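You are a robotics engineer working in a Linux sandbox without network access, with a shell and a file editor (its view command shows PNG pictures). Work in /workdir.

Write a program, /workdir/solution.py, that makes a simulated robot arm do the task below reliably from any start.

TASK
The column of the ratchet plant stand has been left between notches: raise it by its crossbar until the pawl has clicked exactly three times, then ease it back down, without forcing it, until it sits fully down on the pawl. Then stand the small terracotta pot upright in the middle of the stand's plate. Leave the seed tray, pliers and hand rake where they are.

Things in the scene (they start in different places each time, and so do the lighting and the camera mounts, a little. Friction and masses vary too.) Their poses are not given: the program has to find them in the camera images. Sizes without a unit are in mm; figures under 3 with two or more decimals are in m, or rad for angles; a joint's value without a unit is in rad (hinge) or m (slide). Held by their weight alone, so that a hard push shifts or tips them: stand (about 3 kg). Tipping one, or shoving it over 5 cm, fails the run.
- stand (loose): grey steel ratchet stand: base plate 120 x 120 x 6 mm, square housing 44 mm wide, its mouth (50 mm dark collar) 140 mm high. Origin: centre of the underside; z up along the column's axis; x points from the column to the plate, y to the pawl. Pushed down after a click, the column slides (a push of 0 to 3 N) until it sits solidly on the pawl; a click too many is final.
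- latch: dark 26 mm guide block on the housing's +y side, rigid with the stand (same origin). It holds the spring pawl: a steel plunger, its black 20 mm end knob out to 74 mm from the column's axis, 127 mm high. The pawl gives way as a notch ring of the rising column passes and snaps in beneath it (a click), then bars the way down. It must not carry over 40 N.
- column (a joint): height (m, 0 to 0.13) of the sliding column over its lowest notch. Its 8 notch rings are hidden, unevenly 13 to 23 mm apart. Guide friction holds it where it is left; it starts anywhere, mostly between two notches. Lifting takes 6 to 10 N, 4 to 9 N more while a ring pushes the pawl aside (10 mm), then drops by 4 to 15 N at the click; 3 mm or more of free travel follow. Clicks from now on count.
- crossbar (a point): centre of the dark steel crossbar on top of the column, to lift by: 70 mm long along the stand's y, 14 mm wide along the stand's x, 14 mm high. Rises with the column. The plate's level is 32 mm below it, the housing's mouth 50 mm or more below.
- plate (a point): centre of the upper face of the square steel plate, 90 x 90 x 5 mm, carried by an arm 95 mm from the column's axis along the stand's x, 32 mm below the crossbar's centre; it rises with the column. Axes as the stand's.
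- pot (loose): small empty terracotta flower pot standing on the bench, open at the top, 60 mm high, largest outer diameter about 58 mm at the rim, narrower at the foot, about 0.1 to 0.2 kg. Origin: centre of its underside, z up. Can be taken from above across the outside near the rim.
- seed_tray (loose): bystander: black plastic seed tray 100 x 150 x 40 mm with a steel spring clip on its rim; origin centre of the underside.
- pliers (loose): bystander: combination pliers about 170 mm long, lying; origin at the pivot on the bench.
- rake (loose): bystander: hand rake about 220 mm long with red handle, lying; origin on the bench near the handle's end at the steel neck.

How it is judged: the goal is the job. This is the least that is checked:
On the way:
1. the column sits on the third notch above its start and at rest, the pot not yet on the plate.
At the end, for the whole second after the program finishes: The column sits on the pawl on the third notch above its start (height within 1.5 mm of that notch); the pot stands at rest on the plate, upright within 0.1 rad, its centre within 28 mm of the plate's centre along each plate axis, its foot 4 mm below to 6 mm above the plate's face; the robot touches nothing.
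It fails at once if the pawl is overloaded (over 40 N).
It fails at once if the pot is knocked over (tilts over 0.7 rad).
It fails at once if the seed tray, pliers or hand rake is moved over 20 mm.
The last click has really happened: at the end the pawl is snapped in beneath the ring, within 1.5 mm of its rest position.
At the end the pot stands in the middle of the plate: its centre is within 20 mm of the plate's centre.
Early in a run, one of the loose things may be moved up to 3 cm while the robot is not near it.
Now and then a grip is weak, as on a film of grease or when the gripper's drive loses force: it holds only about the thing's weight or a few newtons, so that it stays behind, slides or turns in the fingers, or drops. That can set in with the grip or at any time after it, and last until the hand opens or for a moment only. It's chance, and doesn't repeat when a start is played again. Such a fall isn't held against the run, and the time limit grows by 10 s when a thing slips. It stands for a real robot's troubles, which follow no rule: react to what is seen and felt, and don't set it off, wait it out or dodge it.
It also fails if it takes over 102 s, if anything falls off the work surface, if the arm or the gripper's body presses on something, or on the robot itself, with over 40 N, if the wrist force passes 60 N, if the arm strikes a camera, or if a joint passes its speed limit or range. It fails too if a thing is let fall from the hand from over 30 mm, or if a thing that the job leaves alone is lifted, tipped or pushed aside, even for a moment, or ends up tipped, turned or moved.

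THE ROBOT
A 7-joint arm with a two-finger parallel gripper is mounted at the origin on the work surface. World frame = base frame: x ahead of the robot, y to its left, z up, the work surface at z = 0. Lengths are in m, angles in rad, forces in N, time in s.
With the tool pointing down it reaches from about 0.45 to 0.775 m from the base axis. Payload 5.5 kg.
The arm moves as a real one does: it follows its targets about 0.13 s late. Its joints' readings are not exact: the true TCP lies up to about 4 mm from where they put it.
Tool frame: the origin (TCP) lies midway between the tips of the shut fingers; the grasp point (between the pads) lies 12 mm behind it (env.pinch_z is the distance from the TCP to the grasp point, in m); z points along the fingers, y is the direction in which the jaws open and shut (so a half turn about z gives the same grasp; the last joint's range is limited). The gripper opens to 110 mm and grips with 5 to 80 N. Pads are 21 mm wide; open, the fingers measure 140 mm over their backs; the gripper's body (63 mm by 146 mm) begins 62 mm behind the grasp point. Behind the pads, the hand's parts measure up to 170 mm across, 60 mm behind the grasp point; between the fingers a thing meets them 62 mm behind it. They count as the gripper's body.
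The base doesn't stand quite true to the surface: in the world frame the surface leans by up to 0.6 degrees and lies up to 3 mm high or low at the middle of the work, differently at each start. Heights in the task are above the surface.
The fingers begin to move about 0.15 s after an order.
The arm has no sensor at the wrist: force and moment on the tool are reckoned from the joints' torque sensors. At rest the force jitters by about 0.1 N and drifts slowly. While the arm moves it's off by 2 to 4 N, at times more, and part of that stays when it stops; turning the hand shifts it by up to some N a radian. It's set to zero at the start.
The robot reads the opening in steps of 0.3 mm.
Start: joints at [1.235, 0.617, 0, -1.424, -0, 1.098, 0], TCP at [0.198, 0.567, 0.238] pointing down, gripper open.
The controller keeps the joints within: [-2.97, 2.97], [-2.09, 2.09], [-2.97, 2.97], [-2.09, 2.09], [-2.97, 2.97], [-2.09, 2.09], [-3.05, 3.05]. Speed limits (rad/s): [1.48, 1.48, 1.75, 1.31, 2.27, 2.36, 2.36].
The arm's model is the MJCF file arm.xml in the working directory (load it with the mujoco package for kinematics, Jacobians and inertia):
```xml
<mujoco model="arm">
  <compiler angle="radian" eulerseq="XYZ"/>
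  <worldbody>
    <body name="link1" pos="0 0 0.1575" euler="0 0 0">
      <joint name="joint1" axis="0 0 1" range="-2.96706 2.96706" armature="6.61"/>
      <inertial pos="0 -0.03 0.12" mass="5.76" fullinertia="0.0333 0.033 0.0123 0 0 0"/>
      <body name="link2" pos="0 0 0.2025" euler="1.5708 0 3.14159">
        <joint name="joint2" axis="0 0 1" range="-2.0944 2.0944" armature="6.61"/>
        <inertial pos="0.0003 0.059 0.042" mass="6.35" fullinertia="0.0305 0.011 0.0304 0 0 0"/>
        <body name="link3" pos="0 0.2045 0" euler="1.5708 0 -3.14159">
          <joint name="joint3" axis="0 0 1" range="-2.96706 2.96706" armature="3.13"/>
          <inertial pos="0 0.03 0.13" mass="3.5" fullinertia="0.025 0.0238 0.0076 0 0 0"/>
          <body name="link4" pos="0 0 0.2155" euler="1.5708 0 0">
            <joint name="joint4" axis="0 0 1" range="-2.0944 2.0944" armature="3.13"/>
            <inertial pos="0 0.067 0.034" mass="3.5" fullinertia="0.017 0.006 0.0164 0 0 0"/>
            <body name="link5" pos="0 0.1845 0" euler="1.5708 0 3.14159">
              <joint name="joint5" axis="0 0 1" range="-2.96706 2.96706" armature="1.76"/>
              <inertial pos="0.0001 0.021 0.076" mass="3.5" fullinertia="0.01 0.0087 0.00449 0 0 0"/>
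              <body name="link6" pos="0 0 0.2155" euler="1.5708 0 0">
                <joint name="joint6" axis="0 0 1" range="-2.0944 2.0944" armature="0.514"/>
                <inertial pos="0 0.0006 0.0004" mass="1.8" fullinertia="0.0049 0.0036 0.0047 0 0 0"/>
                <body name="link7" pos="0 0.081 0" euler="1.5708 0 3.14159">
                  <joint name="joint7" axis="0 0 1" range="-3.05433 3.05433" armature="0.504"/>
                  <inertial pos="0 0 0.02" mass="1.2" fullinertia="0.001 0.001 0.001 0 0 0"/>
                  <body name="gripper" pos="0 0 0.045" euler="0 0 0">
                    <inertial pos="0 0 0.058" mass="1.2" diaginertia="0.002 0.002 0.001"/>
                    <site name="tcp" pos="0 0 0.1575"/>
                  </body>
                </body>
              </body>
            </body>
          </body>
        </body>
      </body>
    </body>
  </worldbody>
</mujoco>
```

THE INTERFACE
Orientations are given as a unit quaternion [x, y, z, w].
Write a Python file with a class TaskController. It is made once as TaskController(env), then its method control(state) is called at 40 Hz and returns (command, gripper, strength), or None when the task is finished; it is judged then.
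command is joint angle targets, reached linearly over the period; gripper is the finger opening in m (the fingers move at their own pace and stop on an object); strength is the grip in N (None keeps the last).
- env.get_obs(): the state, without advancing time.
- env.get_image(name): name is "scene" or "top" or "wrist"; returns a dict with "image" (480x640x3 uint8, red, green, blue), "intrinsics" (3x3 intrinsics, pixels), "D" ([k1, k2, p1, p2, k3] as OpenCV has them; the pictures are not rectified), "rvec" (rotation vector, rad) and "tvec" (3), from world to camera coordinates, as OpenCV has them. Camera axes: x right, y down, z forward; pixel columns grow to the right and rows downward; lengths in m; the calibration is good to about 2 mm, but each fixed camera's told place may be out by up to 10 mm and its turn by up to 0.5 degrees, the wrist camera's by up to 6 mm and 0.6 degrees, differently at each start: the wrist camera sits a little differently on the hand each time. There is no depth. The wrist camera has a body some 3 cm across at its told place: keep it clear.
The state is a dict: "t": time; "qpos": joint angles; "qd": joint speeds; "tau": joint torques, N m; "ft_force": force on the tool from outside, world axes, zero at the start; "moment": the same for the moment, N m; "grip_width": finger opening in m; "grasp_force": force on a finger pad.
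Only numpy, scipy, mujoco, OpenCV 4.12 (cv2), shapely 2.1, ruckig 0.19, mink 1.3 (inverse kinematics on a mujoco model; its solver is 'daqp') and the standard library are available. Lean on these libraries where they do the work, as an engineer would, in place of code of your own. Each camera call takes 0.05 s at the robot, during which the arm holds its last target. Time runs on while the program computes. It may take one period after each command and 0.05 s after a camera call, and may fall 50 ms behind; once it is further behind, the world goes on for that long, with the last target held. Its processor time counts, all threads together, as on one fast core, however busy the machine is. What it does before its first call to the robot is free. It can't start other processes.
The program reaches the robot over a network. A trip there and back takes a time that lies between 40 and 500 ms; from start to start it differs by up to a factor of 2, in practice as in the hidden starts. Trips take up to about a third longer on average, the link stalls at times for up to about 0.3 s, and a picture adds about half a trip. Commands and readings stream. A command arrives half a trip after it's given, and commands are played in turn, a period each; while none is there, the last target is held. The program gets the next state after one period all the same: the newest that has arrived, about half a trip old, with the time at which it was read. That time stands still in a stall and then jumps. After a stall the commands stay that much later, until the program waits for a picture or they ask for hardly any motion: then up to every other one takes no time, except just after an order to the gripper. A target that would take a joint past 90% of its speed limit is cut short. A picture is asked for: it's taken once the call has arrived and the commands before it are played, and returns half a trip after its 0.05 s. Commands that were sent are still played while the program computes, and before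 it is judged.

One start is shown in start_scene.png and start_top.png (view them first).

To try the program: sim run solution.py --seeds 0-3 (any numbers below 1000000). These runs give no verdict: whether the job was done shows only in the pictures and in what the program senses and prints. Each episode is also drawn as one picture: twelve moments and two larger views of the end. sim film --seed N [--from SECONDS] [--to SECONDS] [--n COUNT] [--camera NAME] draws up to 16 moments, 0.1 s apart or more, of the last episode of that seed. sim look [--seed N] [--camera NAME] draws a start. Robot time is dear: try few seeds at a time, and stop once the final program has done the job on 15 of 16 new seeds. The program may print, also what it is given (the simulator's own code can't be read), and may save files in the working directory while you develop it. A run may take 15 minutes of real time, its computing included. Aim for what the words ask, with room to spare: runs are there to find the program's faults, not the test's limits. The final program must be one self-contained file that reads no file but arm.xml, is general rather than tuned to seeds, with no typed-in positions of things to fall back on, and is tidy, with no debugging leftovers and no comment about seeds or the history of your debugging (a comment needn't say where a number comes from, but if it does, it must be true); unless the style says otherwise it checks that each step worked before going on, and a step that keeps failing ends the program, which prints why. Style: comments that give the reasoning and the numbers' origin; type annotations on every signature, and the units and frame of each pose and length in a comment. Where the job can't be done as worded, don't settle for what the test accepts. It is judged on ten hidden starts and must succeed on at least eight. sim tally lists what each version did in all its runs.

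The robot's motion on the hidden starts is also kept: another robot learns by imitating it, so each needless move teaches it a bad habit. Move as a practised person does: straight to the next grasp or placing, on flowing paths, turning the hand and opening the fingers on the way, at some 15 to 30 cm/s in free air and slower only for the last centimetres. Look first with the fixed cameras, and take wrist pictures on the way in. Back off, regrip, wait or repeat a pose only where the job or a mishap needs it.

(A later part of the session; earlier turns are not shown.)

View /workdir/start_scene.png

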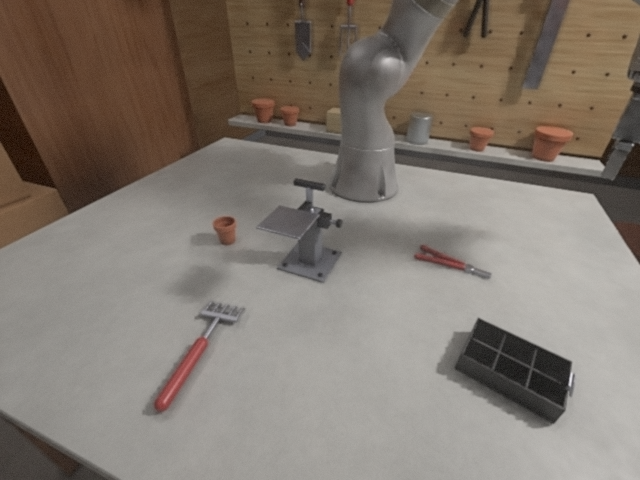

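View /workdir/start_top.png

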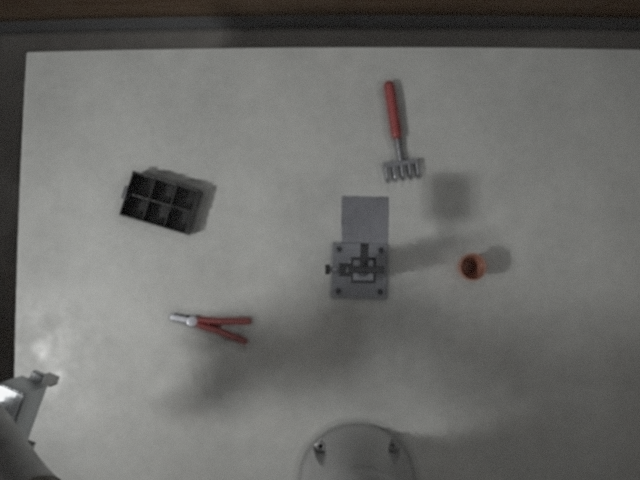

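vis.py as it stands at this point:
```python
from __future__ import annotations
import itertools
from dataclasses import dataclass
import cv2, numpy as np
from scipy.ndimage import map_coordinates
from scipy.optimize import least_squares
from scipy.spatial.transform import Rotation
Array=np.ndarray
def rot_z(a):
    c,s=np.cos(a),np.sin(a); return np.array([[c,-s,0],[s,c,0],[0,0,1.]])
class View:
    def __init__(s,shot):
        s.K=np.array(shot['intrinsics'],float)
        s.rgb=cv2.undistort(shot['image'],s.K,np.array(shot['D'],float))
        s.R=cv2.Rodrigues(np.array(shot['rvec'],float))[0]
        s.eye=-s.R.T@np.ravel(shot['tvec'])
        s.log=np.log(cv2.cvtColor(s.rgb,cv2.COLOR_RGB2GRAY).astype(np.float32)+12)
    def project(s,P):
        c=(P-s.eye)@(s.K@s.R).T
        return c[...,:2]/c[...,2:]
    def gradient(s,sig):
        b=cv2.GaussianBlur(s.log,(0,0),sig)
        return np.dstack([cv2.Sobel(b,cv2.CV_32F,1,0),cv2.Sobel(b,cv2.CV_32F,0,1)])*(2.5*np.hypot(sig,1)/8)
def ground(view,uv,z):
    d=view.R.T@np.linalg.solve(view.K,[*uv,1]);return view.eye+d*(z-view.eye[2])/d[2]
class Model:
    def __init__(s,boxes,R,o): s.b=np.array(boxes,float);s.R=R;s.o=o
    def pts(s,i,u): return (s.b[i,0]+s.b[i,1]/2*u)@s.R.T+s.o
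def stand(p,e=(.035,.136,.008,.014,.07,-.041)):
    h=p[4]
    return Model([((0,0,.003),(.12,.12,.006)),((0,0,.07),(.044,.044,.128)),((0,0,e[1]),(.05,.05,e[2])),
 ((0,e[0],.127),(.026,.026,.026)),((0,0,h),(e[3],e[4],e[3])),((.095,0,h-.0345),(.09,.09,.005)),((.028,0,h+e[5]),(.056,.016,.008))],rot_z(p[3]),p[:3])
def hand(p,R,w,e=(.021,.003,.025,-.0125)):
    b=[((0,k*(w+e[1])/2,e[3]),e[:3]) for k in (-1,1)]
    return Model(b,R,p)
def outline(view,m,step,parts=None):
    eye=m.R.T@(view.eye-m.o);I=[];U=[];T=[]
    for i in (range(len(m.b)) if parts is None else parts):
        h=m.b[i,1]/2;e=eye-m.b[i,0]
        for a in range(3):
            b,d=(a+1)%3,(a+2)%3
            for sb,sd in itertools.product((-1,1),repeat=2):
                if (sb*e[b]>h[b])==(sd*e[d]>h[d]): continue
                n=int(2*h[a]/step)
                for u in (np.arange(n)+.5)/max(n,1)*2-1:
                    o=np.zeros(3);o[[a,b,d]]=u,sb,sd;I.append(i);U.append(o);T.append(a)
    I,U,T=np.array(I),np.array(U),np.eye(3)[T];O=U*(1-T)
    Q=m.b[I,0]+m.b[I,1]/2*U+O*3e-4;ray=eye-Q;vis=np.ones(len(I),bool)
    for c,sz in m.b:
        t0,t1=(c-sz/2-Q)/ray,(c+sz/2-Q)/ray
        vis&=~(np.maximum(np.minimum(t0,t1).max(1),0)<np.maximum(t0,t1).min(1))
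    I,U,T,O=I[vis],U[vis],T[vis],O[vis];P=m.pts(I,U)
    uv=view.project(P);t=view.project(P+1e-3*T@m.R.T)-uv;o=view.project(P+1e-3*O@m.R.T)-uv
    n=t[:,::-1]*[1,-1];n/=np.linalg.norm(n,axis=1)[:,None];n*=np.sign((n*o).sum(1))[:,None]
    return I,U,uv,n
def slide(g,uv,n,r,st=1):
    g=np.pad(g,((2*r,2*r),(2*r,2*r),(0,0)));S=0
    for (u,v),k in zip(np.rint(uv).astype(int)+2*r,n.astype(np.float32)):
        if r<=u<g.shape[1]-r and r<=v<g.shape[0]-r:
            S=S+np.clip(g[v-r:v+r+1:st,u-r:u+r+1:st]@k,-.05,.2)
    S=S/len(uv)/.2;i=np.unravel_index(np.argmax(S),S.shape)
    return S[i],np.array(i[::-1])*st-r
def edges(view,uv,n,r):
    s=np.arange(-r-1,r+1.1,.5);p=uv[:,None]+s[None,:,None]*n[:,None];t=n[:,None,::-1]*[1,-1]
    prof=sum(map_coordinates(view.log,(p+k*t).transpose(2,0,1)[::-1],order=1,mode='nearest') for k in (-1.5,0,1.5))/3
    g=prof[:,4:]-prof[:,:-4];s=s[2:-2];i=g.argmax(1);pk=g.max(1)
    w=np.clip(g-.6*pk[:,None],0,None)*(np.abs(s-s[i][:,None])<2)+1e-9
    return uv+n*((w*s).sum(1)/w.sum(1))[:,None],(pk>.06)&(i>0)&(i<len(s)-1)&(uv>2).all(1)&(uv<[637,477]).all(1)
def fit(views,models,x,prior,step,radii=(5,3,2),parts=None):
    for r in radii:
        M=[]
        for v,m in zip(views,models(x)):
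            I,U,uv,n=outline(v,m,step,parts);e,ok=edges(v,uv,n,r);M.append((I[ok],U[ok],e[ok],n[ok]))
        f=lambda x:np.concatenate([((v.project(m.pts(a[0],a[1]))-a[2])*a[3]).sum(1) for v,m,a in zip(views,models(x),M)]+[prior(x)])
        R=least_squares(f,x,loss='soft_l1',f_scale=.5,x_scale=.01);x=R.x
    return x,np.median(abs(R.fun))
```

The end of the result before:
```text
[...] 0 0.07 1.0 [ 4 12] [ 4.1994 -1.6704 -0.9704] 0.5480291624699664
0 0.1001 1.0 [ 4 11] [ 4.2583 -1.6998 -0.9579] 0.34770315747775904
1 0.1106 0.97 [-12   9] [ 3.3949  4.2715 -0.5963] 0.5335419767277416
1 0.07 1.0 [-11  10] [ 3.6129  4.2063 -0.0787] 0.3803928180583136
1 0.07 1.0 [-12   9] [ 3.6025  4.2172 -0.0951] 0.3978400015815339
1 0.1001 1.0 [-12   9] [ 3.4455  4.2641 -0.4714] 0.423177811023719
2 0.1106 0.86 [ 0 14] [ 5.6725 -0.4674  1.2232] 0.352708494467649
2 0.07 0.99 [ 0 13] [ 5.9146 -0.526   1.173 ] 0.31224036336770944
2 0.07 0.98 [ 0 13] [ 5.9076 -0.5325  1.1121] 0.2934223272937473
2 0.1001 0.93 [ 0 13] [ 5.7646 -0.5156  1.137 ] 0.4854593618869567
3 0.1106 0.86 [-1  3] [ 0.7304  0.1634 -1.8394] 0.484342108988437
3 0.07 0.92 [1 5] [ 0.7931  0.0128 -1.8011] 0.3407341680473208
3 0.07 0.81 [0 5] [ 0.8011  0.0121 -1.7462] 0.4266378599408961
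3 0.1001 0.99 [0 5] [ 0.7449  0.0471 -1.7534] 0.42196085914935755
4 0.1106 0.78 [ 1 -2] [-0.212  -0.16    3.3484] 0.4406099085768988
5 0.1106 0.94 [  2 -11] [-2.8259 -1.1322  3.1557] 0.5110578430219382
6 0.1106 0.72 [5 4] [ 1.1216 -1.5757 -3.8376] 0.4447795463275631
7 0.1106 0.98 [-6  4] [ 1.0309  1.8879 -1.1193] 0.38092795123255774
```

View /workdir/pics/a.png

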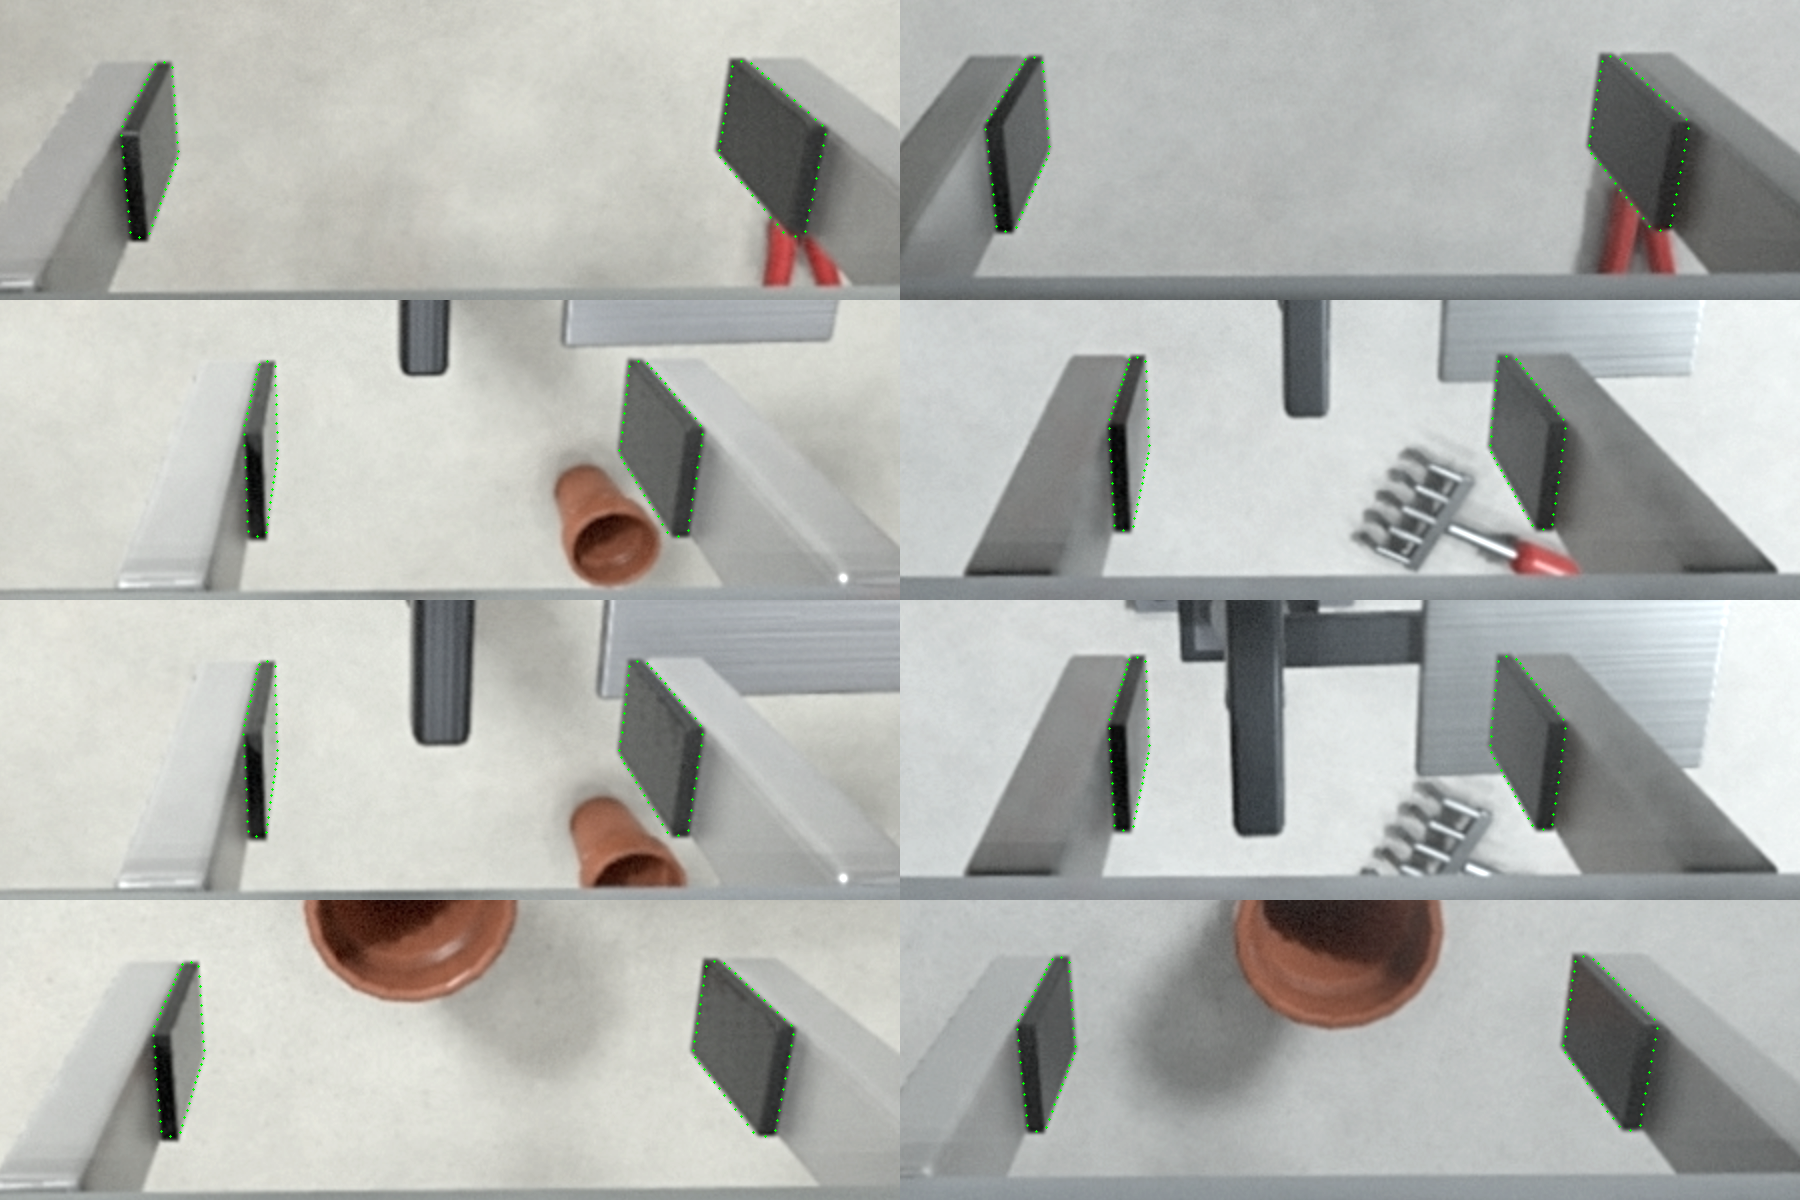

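```bash
cd /workdir; cat >> vis.py <<'E'
def find_stand(top,scene):
    g=top.gradient(1.5);res=[]
    for yaw in np.radians(np.arange(0,90,6)):
        pose=np.array([.55,0,0,yaw,.22]);_,_,uv,n=outline(top,stand(pose),.012,[0])
        sc,sh=slide(g,uv,n,230,2);pose[:3]=ground(top,top.project(pose[:3])+sh,0);res.append((sc,pose))
    p0=max(res,key=lambda r:r[0])[1];gs=scene.gradient(1.2);res=[]
    for k in range(4):
        for h in np.arange(.19,.30,.007):
            pose=p0+[0,0,0,k*np.pi/2,0];pose[4]=h
            a,sh=slide(g,*outline(top,stand(pose),.012)[2:],5);b,_=slide(gs,*outline(scene,stand(pose),.012)[2:],14)
            pose[:3]=ground(top,top.project(pose[:3])+sh,0);res.append((a+b,pose,a,b,_))
    r=max(res,key=lambda r:r[0]);p=r[1];c=p[:3]+[0,0,.1]
    off=scene.R.T@np.r_[r[4],0]*(scene.R@(c-scene.eye))[2]/scene.K[0,0]
    return fit([top,scene],lambda x:[stand(x[:5]+np.r_[x[5+3*k:8+3*k],0,0]) for k in (0,1)],np.r_[p,0,0,0,off],lambda x:np.r_[x[5:]/.007,x[2]/.002],.006)[0][:5]
def calib(v,p,R,w):
    sc,sh=slide(v.gradient(1.5),*outline(v,hand(p,R,w),.002)[2:],22)
    return fit([v],lambda x:[hand(p+R@x,R,w)],R.T@v.R.T@np.r_[sh,0]*.14/377,lambda x:x/.004,.0015)[0]
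def tilted(x,*e):
    m=stand(x[:5],*e);Q=Rotation.from_rotvec([x[5],x[6],0]).as_matrix();c=m.o+[0,0,x[4]];m.o=c+Q@(m.o-c);m.R=Q@m.R;return m
def near(v,p):
    I,U,uv,n=outline(v,stand(p),.008);P=stand(p).pts(I,U);g=v.gradient(2)
    G=np.array(list(itertools.product(np.arange(-.045,.046,.003),np.arange(-.045,.046,.003),(-.008,0,.008))))
    q=np.rint(v.project(P+G[:,None])).astype(int)
    S=np.clip((g[q[...,1].clip(0,479),q[...,0].clip(0,639)]*n).sum(2),-.05,.2).mean(1)/.2
    x=np.r_[p+np.r_[G[S.argmax()],0,0],0,0]
    return *fit([v],lambda x:[tilted(x)],x,lambda x:np.r_[x[5:]/.007,(x[4]-p[4])/.002],.004,(7,4,2)),S.max()
E
cat > t3.py <<'E'
from vis import *
import pickle
np.set_printoptions(precision=4,suppress=True,linewidth=150)
ims=[]
for i,n in enumerate((47875,81489,73186,66795)):
    d=pickle.load(open(f'data/p{n}.pkl','rb'));p=find_stand(View(d['top']),View(d['scene']));print(p)
    for k in ('w1','w2'):
        v=View(d[k]);t,R=d[k]['tcp'];v.eye-=R@calib(v,t,R,.07)
        x,e,sc=near(v,p);print('  ',x,e,sc)
        e0=np.array((.035,.136,.008,.014,.07,-.041))
        y=fit([v],lambda x:[tilted(x,x[7:])],np.r_[x,e0],lambda x:np.r_[x[5:7]/.007,(x[4]-p[4])/.002,(x[7:]-e0)/.003],.003,(4,3,2));print('      ',*y)
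        im=cv2.resize(v.rgb[:,:,::-1],None,fx=2.5,fy=2.5)
        for q in outline(v,tilted(x),.004)[2]: cv2.circle(im,tuple((q*2.5+1).astype(int).tolist()),1,(0,255,0),-1)
    ims.append(im[240:1000,600:1600])
cv2.imwrite('pics/a.png',cv2.convertScaleAbs(np.hstack([np.vstack(ims[:2]),np.vstack(ims[2:])]),alpha=1.3))
E
python t3.py
```

View /workdir/pics/a.png

```text
[0.4986 0.0094 0.0007 5.8475 0.2477]
   [0.5058 0.0208 0.0051 5.8634 0.2413 0.0081 0.0206] 0.22604423832031897 0.5772251805564136
       [ 0.5056  0.0209  0.0066  5.8643  0.24    0.008   0.0195  0.0342  0.1275  0.0018  0.0135  0.0669 -0.0411] 0.24705812574625485
   [0.5065 0.0204 0.0004 5.8638 0.2462 0.0097 0.0218] 0.2736955512235042 0.5315172902918939
       [ 0.5063  0.0208  0.0006  5.8629  0.2462  0.0092  0.0204  0.0334  0.134   0.002   0.0134  0.0668 -0.041 ] 0.27718838059391543
[ 0.48    0.1157 -0.0007  0.3947  0.2233]
   [ 0.4872  0.1093 -0.0072  0.43    0.217   0.0014  0.0228] 0.513454999089688 0.48948769706695583
       [ 0.4871  0.1105 -0.0062  0.4213  0.2163 -0.0034  0.0234  0.0327  0.1364  0.0027  0.0125  0.0669 -0.0397] 0.26149132720831986
   [ 0.4761  0.0939 -0.0022  0.4214  0.2239 -0.0114  0.0162] 0.5857937136014579 0.5015087403008927
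       [ 0.4776  0.0931 -0.0021  0.4228  0.2204 -0.0082  0.023   0.0323  0.1367  0.0009  0.0125  0.0657 -0.0404] 0.40244099684686163
[ 0.4615  0.0159 -0.0001  5.9107  0.2367]
   [ 0.4632  0.011  -0.0048  5.9284  0.2354  0.005   0.0084] 0.35881785869212207 0.709319974868897
       [ 0.4634  0.0113 -0.0043  5.9258  0.2349  0.0048  0.0089  0.0333  0.148   0.009   0.0143  0.067  -0.042 ] 0.21332689981001154
   [ 0.463   0.0104 -0.0048  5.9324  0.2359  0.0063  0.0082] 0.44814792230903244 0.6607437733660527
       [ 0.4634  0.0111 -0.0049  5.927   0.2359  0.0043  0.0093  0.0329  0.146   0.0076  0.0142  0.0656 -0.0422] 0.23857738880117413
[ 0.4419 -0.0008 -0.0004  0.0766  0.2024]
   [ 0.4451  0.0009 -0.0081  0.0953  0.2005  0.0044  0.0102] 0.4178353210233013 0.6198287545508602
       [ 0.4441  0.002  -0.0075  0.087   0.2002 -0.0004  0.005   0.0331  0.1274  0.0097  0.0119  0.0656 -0.0449] 0.2510627558079198
   [ 0.4246  0.0021 -0.0078  0.0883  0.2003 -0.0002  0.0058] 0.2518870232307129 0.65351522669833
       [ 0.4239  0.0024 -0.0079  0.086   0.2006 -0.0007  0.0025  0.0351  0.1294  0.009   0.0126  0.0704 -0.0461] 0.2671114853803788
```

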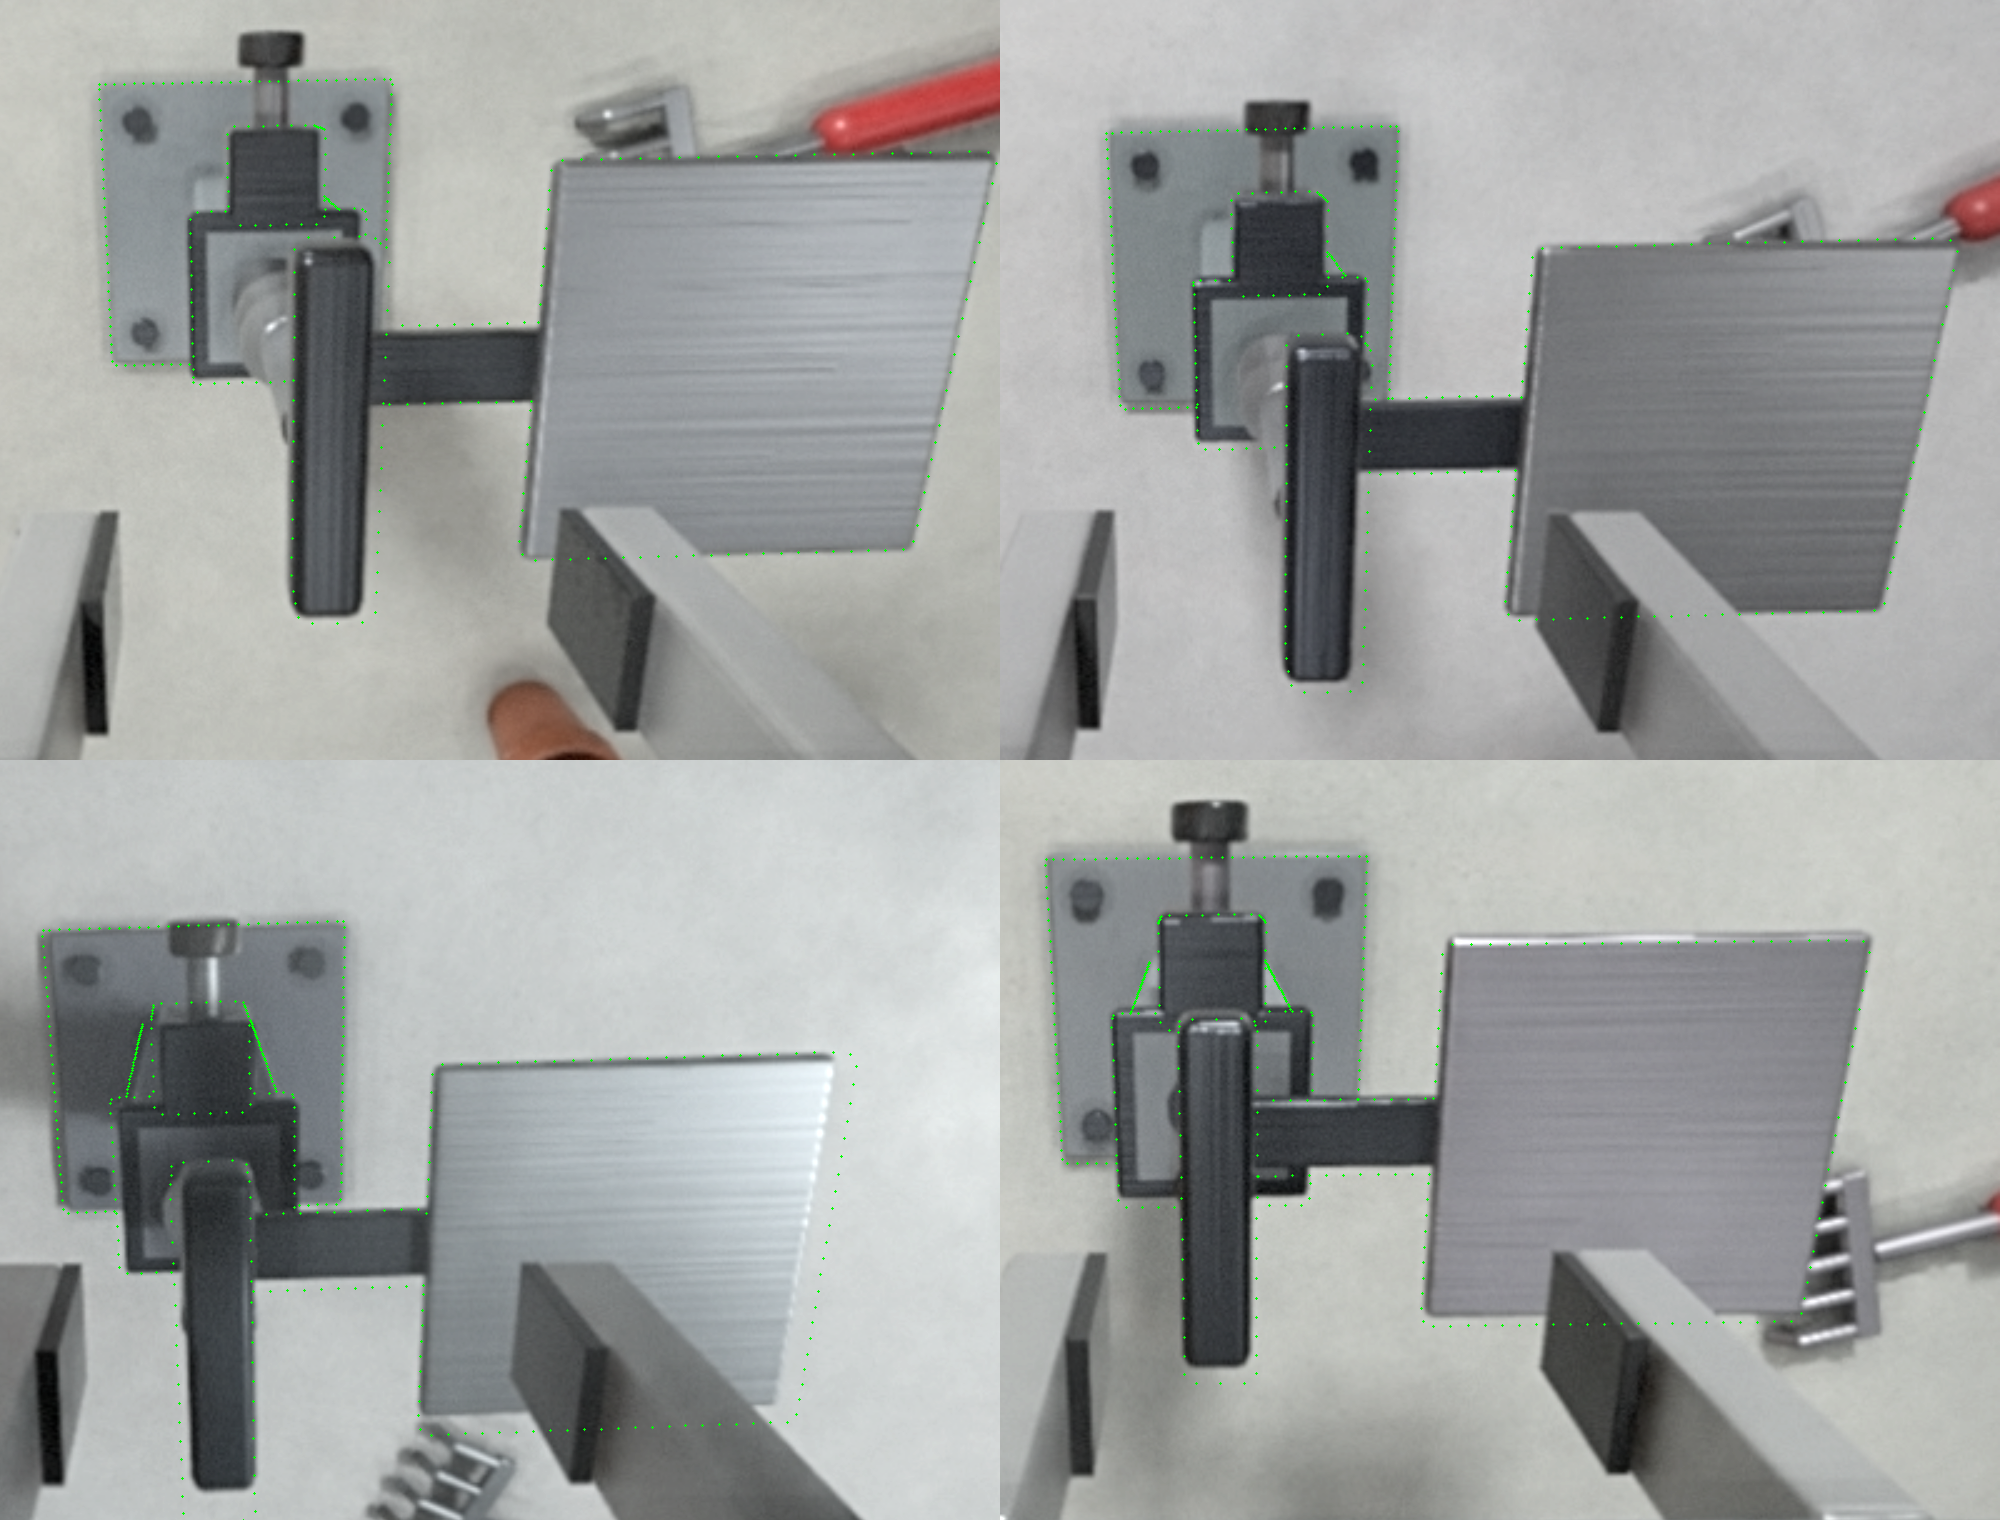

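```bash
cd /workdir; sim film --seed 3 --from 4 --to 6.5 --n 12 --camera wrist; python -c "
import pickle,numpy as np
for n in (47875,81489,73186,66795):
    d=pickle.load(open(f'data/p{n}.pkl','rb'));print([(d[k]['st']['t'],d[k]['tcp'][0].round(4)) for k in ('w1','w2')])
"; ls -t pics | head -2; cp pics/$(ls -t pics | head -1) pics/b.png
```

View /workdir/pics/b.png

```text
picture: /workdir/pics/part_0_3.png
[(4.9417, array([0.4984, 0.0093, 0.3075])), (6.1917, array([0.4984, 0.0093, 0.2725]))]
[(4.5167, array([0.4816, 0.1162, 0.2825])), (5.7583, array([0.4816, 0.1162, 0.2475]))]
[(4.7333, array([0.4616, 0.016 , 0.2964])), (5.9833, array([0.4616, 0.016 , 0.2614]))]
[(4.7083, array([ 0.4419, -0.001 ,  0.263 ])), (5.9917, array([ 0.4419, -0.001 ,  0.228 ]))]
part_0_3.png
a.png
```

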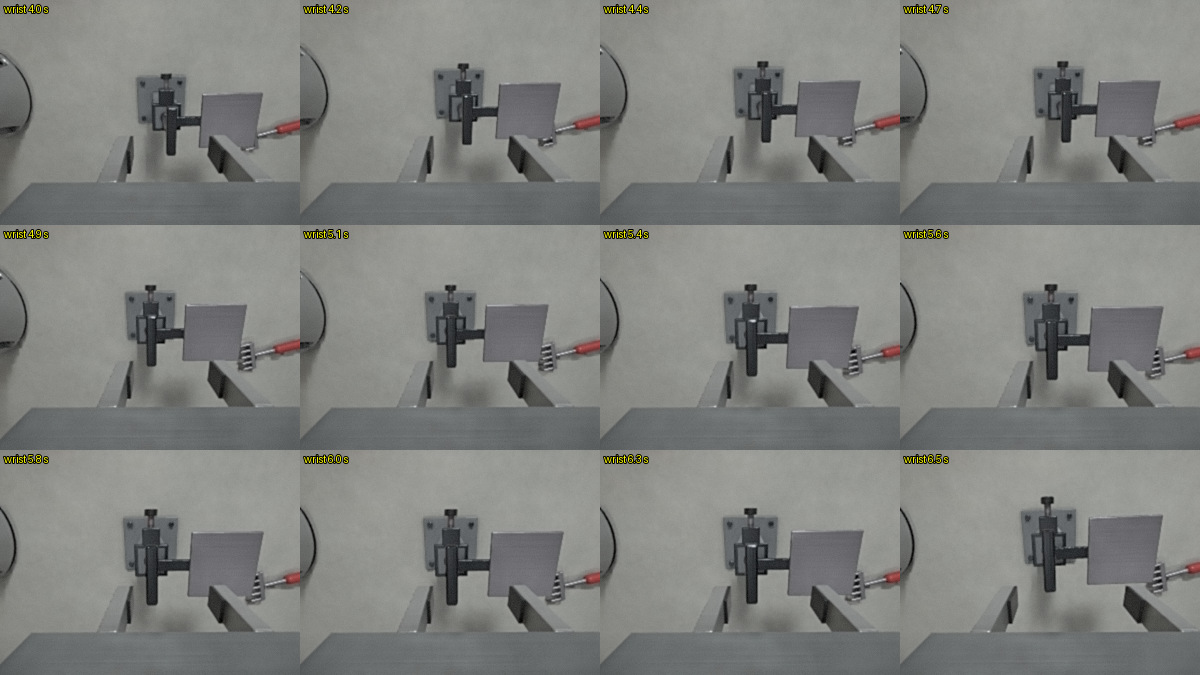

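```bash
cd /workdir; python - <<'E'
s=open('vis.py').read()
s=s.replace("    def project(s,P):","        s.grey=np.exp(s.log);s.hid=np.zeros((480,640),np.uint8)\n    def project(s,P):")
s=s.replace("map_coordinates(view.log,","map_coordinates(view.grey,")
s=s.replace("def edges(view,uv,n,r):","def edges(view,uv,n,r,both):")
s=s.replace("g=prof[:,4:]-prof[:,:-4];s=s[2:-2];i=g.argmax(1);pk=g.max(1)","g=(prof[:,4:]-prof[:,:-4])/prof.mean(1)[:,None];g[both]=np.maximum(g[both],-.4*g[both]);s=s[2:-2];i=g.argmax(1);pk=g.max(1)")
s=s.replace("&(uv>2).all(1)&(uv<[637,477]).all(1)","&(map_coordinates(view.hid,uv.T[::-1],order=0,cval=1)==0)")
s=s.replace("edges(v,uv,n,r)","edges(v,uv,n,r,I==5)")
s=s.replace("loss='soft_l1',f_scale=.5","loss='cauchy',f_scale=r/4")
s=s.replace("e=(.035,.136,.008,.014,.07,-.041)","e=(.035,.136,.008,.010,.07,-.041,.016,.024,.004)").replace("(e[3],e[4],e[3])","(.014,e[4],e[3])").replace("(.056,.016,.008)","(.056,e[6],.008)").replace("(.026,.026,.026)","(.026,.026,e[7])").replace("(.09,.09,.005)","(.09,.09,e[8])")
s=s.replace(".004,(7,4,2)),S.max()",".003,(10,7,4,2),WP),S.max()").replace("outline(v,stand(p),.008)","outline(v,stand(p),.008,WP)").replace("(-.008,0,.008)","(-.012,-.004,.004,.012)")
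s+='''
WP=[0,2,3,4,5,6]
def mask(v,p,R,w):
    m=Model([((0,k*(w/2+.0075),-.0375),(.021,.015,.075)) for k in (-1,1)]+[((0,0,-.1),(.063,.17,.05))],R,p)
    for i in range(3):
        cv2.fillConvexPoly(v.hid,cv2.convexHull(v.project(m.pts(i,np.array(list(itertools.product((-1,1),repeat=3))))).astype(np.int32)),1)
    v.hid=cv2.dilate(v.hid,np.ones((7,7)))
'''
open('vis.py','w').write(s)
s=open('t3.py').read()
s=s.replace("calib(v,t,R,.07)","calib(v,t,R,.07);mask(v,t,R,.07)").replace("(.035,.136,.008,.014,.07,-.041)","(.035,.136,.008,.010,.07,-.041,.016,.024,.004)").replace("(4,3,2))","(4,3,2),WP)").replace("im=cv2.resize(v.rgb","v.rgb[v.hid>0,2]=60;im=cv2.resize(v.rgb")
open('t3.py','w').write(s)
E
python t3.py
```

View /workdir/pics/a.png

```text
[0.4988 0.01   0.0001 5.8471 0.2478]
   [0.5055 0.0213 0.0062 5.8618 0.2406 0.0064 0.0185] 0.18262157215395408 0.6851843574078396
       [ 0.5051  0.0217  0.0073  5.8621  0.2405  0.0046  0.0163  0.0338  0.1289  0.0006 -0.0018  0.0684 -0.0385  0.0144  0.0251  0.0027] 0.15428513578329786
   [0.5061 0.0211 0.0003 5.8618 0.2468 0.0075 0.0203] 0.23016151615349079 0.5838743407429323
       [ 0.5056  0.0218  0.0006  5.8611  0.2475  0.005   0.0178  0.034   0.1361  0.0008 -0.0012  0.076  -0.0386  0.0144  0.0085  0.0026] 0.16780536133407828
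[ 0.4866  0.1118 -0.0002  0.3987  0.2168]
   [ 0.487   0.1118 -0.0061  0.4166  0.2179 -0.0089  0.0231] 0.2583145656139834 0.5596811359035858
       [ 0.4867  0.1118 -0.0056  0.4177  0.2175 -0.009   0.0213  0.0324  0.1391  0.0007 -0.001   0.0765 -0.0384  0.0144  0.0202  0.0007] 0.1660218612260329
   [ 0.4784  0.0922 -0.0062  0.4199  0.2174 -0.0049  0.021 ] 0.19457402545230706 0.6039590568518689
       [ 0.4781  0.093  -0.006   0.4195  0.2187 -0.0087  0.0195  0.03    0.1392  0.0019  0.0089  0.0732 -0.0391  0.0141  0.0232  0.0007] 0.17576473520421643
[ 0.46    0.0169 -0.      5.9119  0.2366]
   [ 0.4631  0.0119 -0.0052  5.9241  0.2365  0.0027  0.0069] 0.19562714600317646 0.8510881679040345
       [ 0.4625  0.0126 -0.0044  5.9244  0.2371  0.0001  0.0044  0.0329  0.1347  0.0037 -0.0071  0.0708 -0.0394  0.0142  0.0248  0.002 ] 0.15955788127390588
   [ 0.4632  0.012  -0.0054  5.923   0.237   0.001   0.0079] 0.23720140818284458 0.8197785122031616
       [ 0.4628  0.0126 -0.0046  5.9235  0.2372 -0.0016  0.0063  0.0318  0.1343  0.0044  0.0001  0.0709 -0.0395  0.0142  0.0108  0.0023] 0.1662759418616356
[ 0.444   0.0005 -0.      0.0801  0.2028]
   [ 0.4449  0.0019 -0.007   0.0876  0.1995 -0.0004  0.009 ] 0.1716428659478212 0.7381633640285551
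       [ 0.4442  0.0022 -0.0067  0.087   0.2002 -0.0015  0.0056  0.0333  0.1269  0.0101 -0.0051  0.0685 -0.0466  0.0152  0.0142  0.0024] 0.14075545285948013
   [ 0.4243  0.0026 -0.0079  0.0854  0.2007 -0.0019  0.0045] 0.2141258275280034 0.7289633613995453
       [ 0.424   0.0028 -0.0075  0.0862  0.2017 -0.0028  0.0028  0.0352  0.1296  0.0092 -0.0151  0.0725 -0.0422  0.0124  0.0236  0.0015] 0.16987730598988443
```

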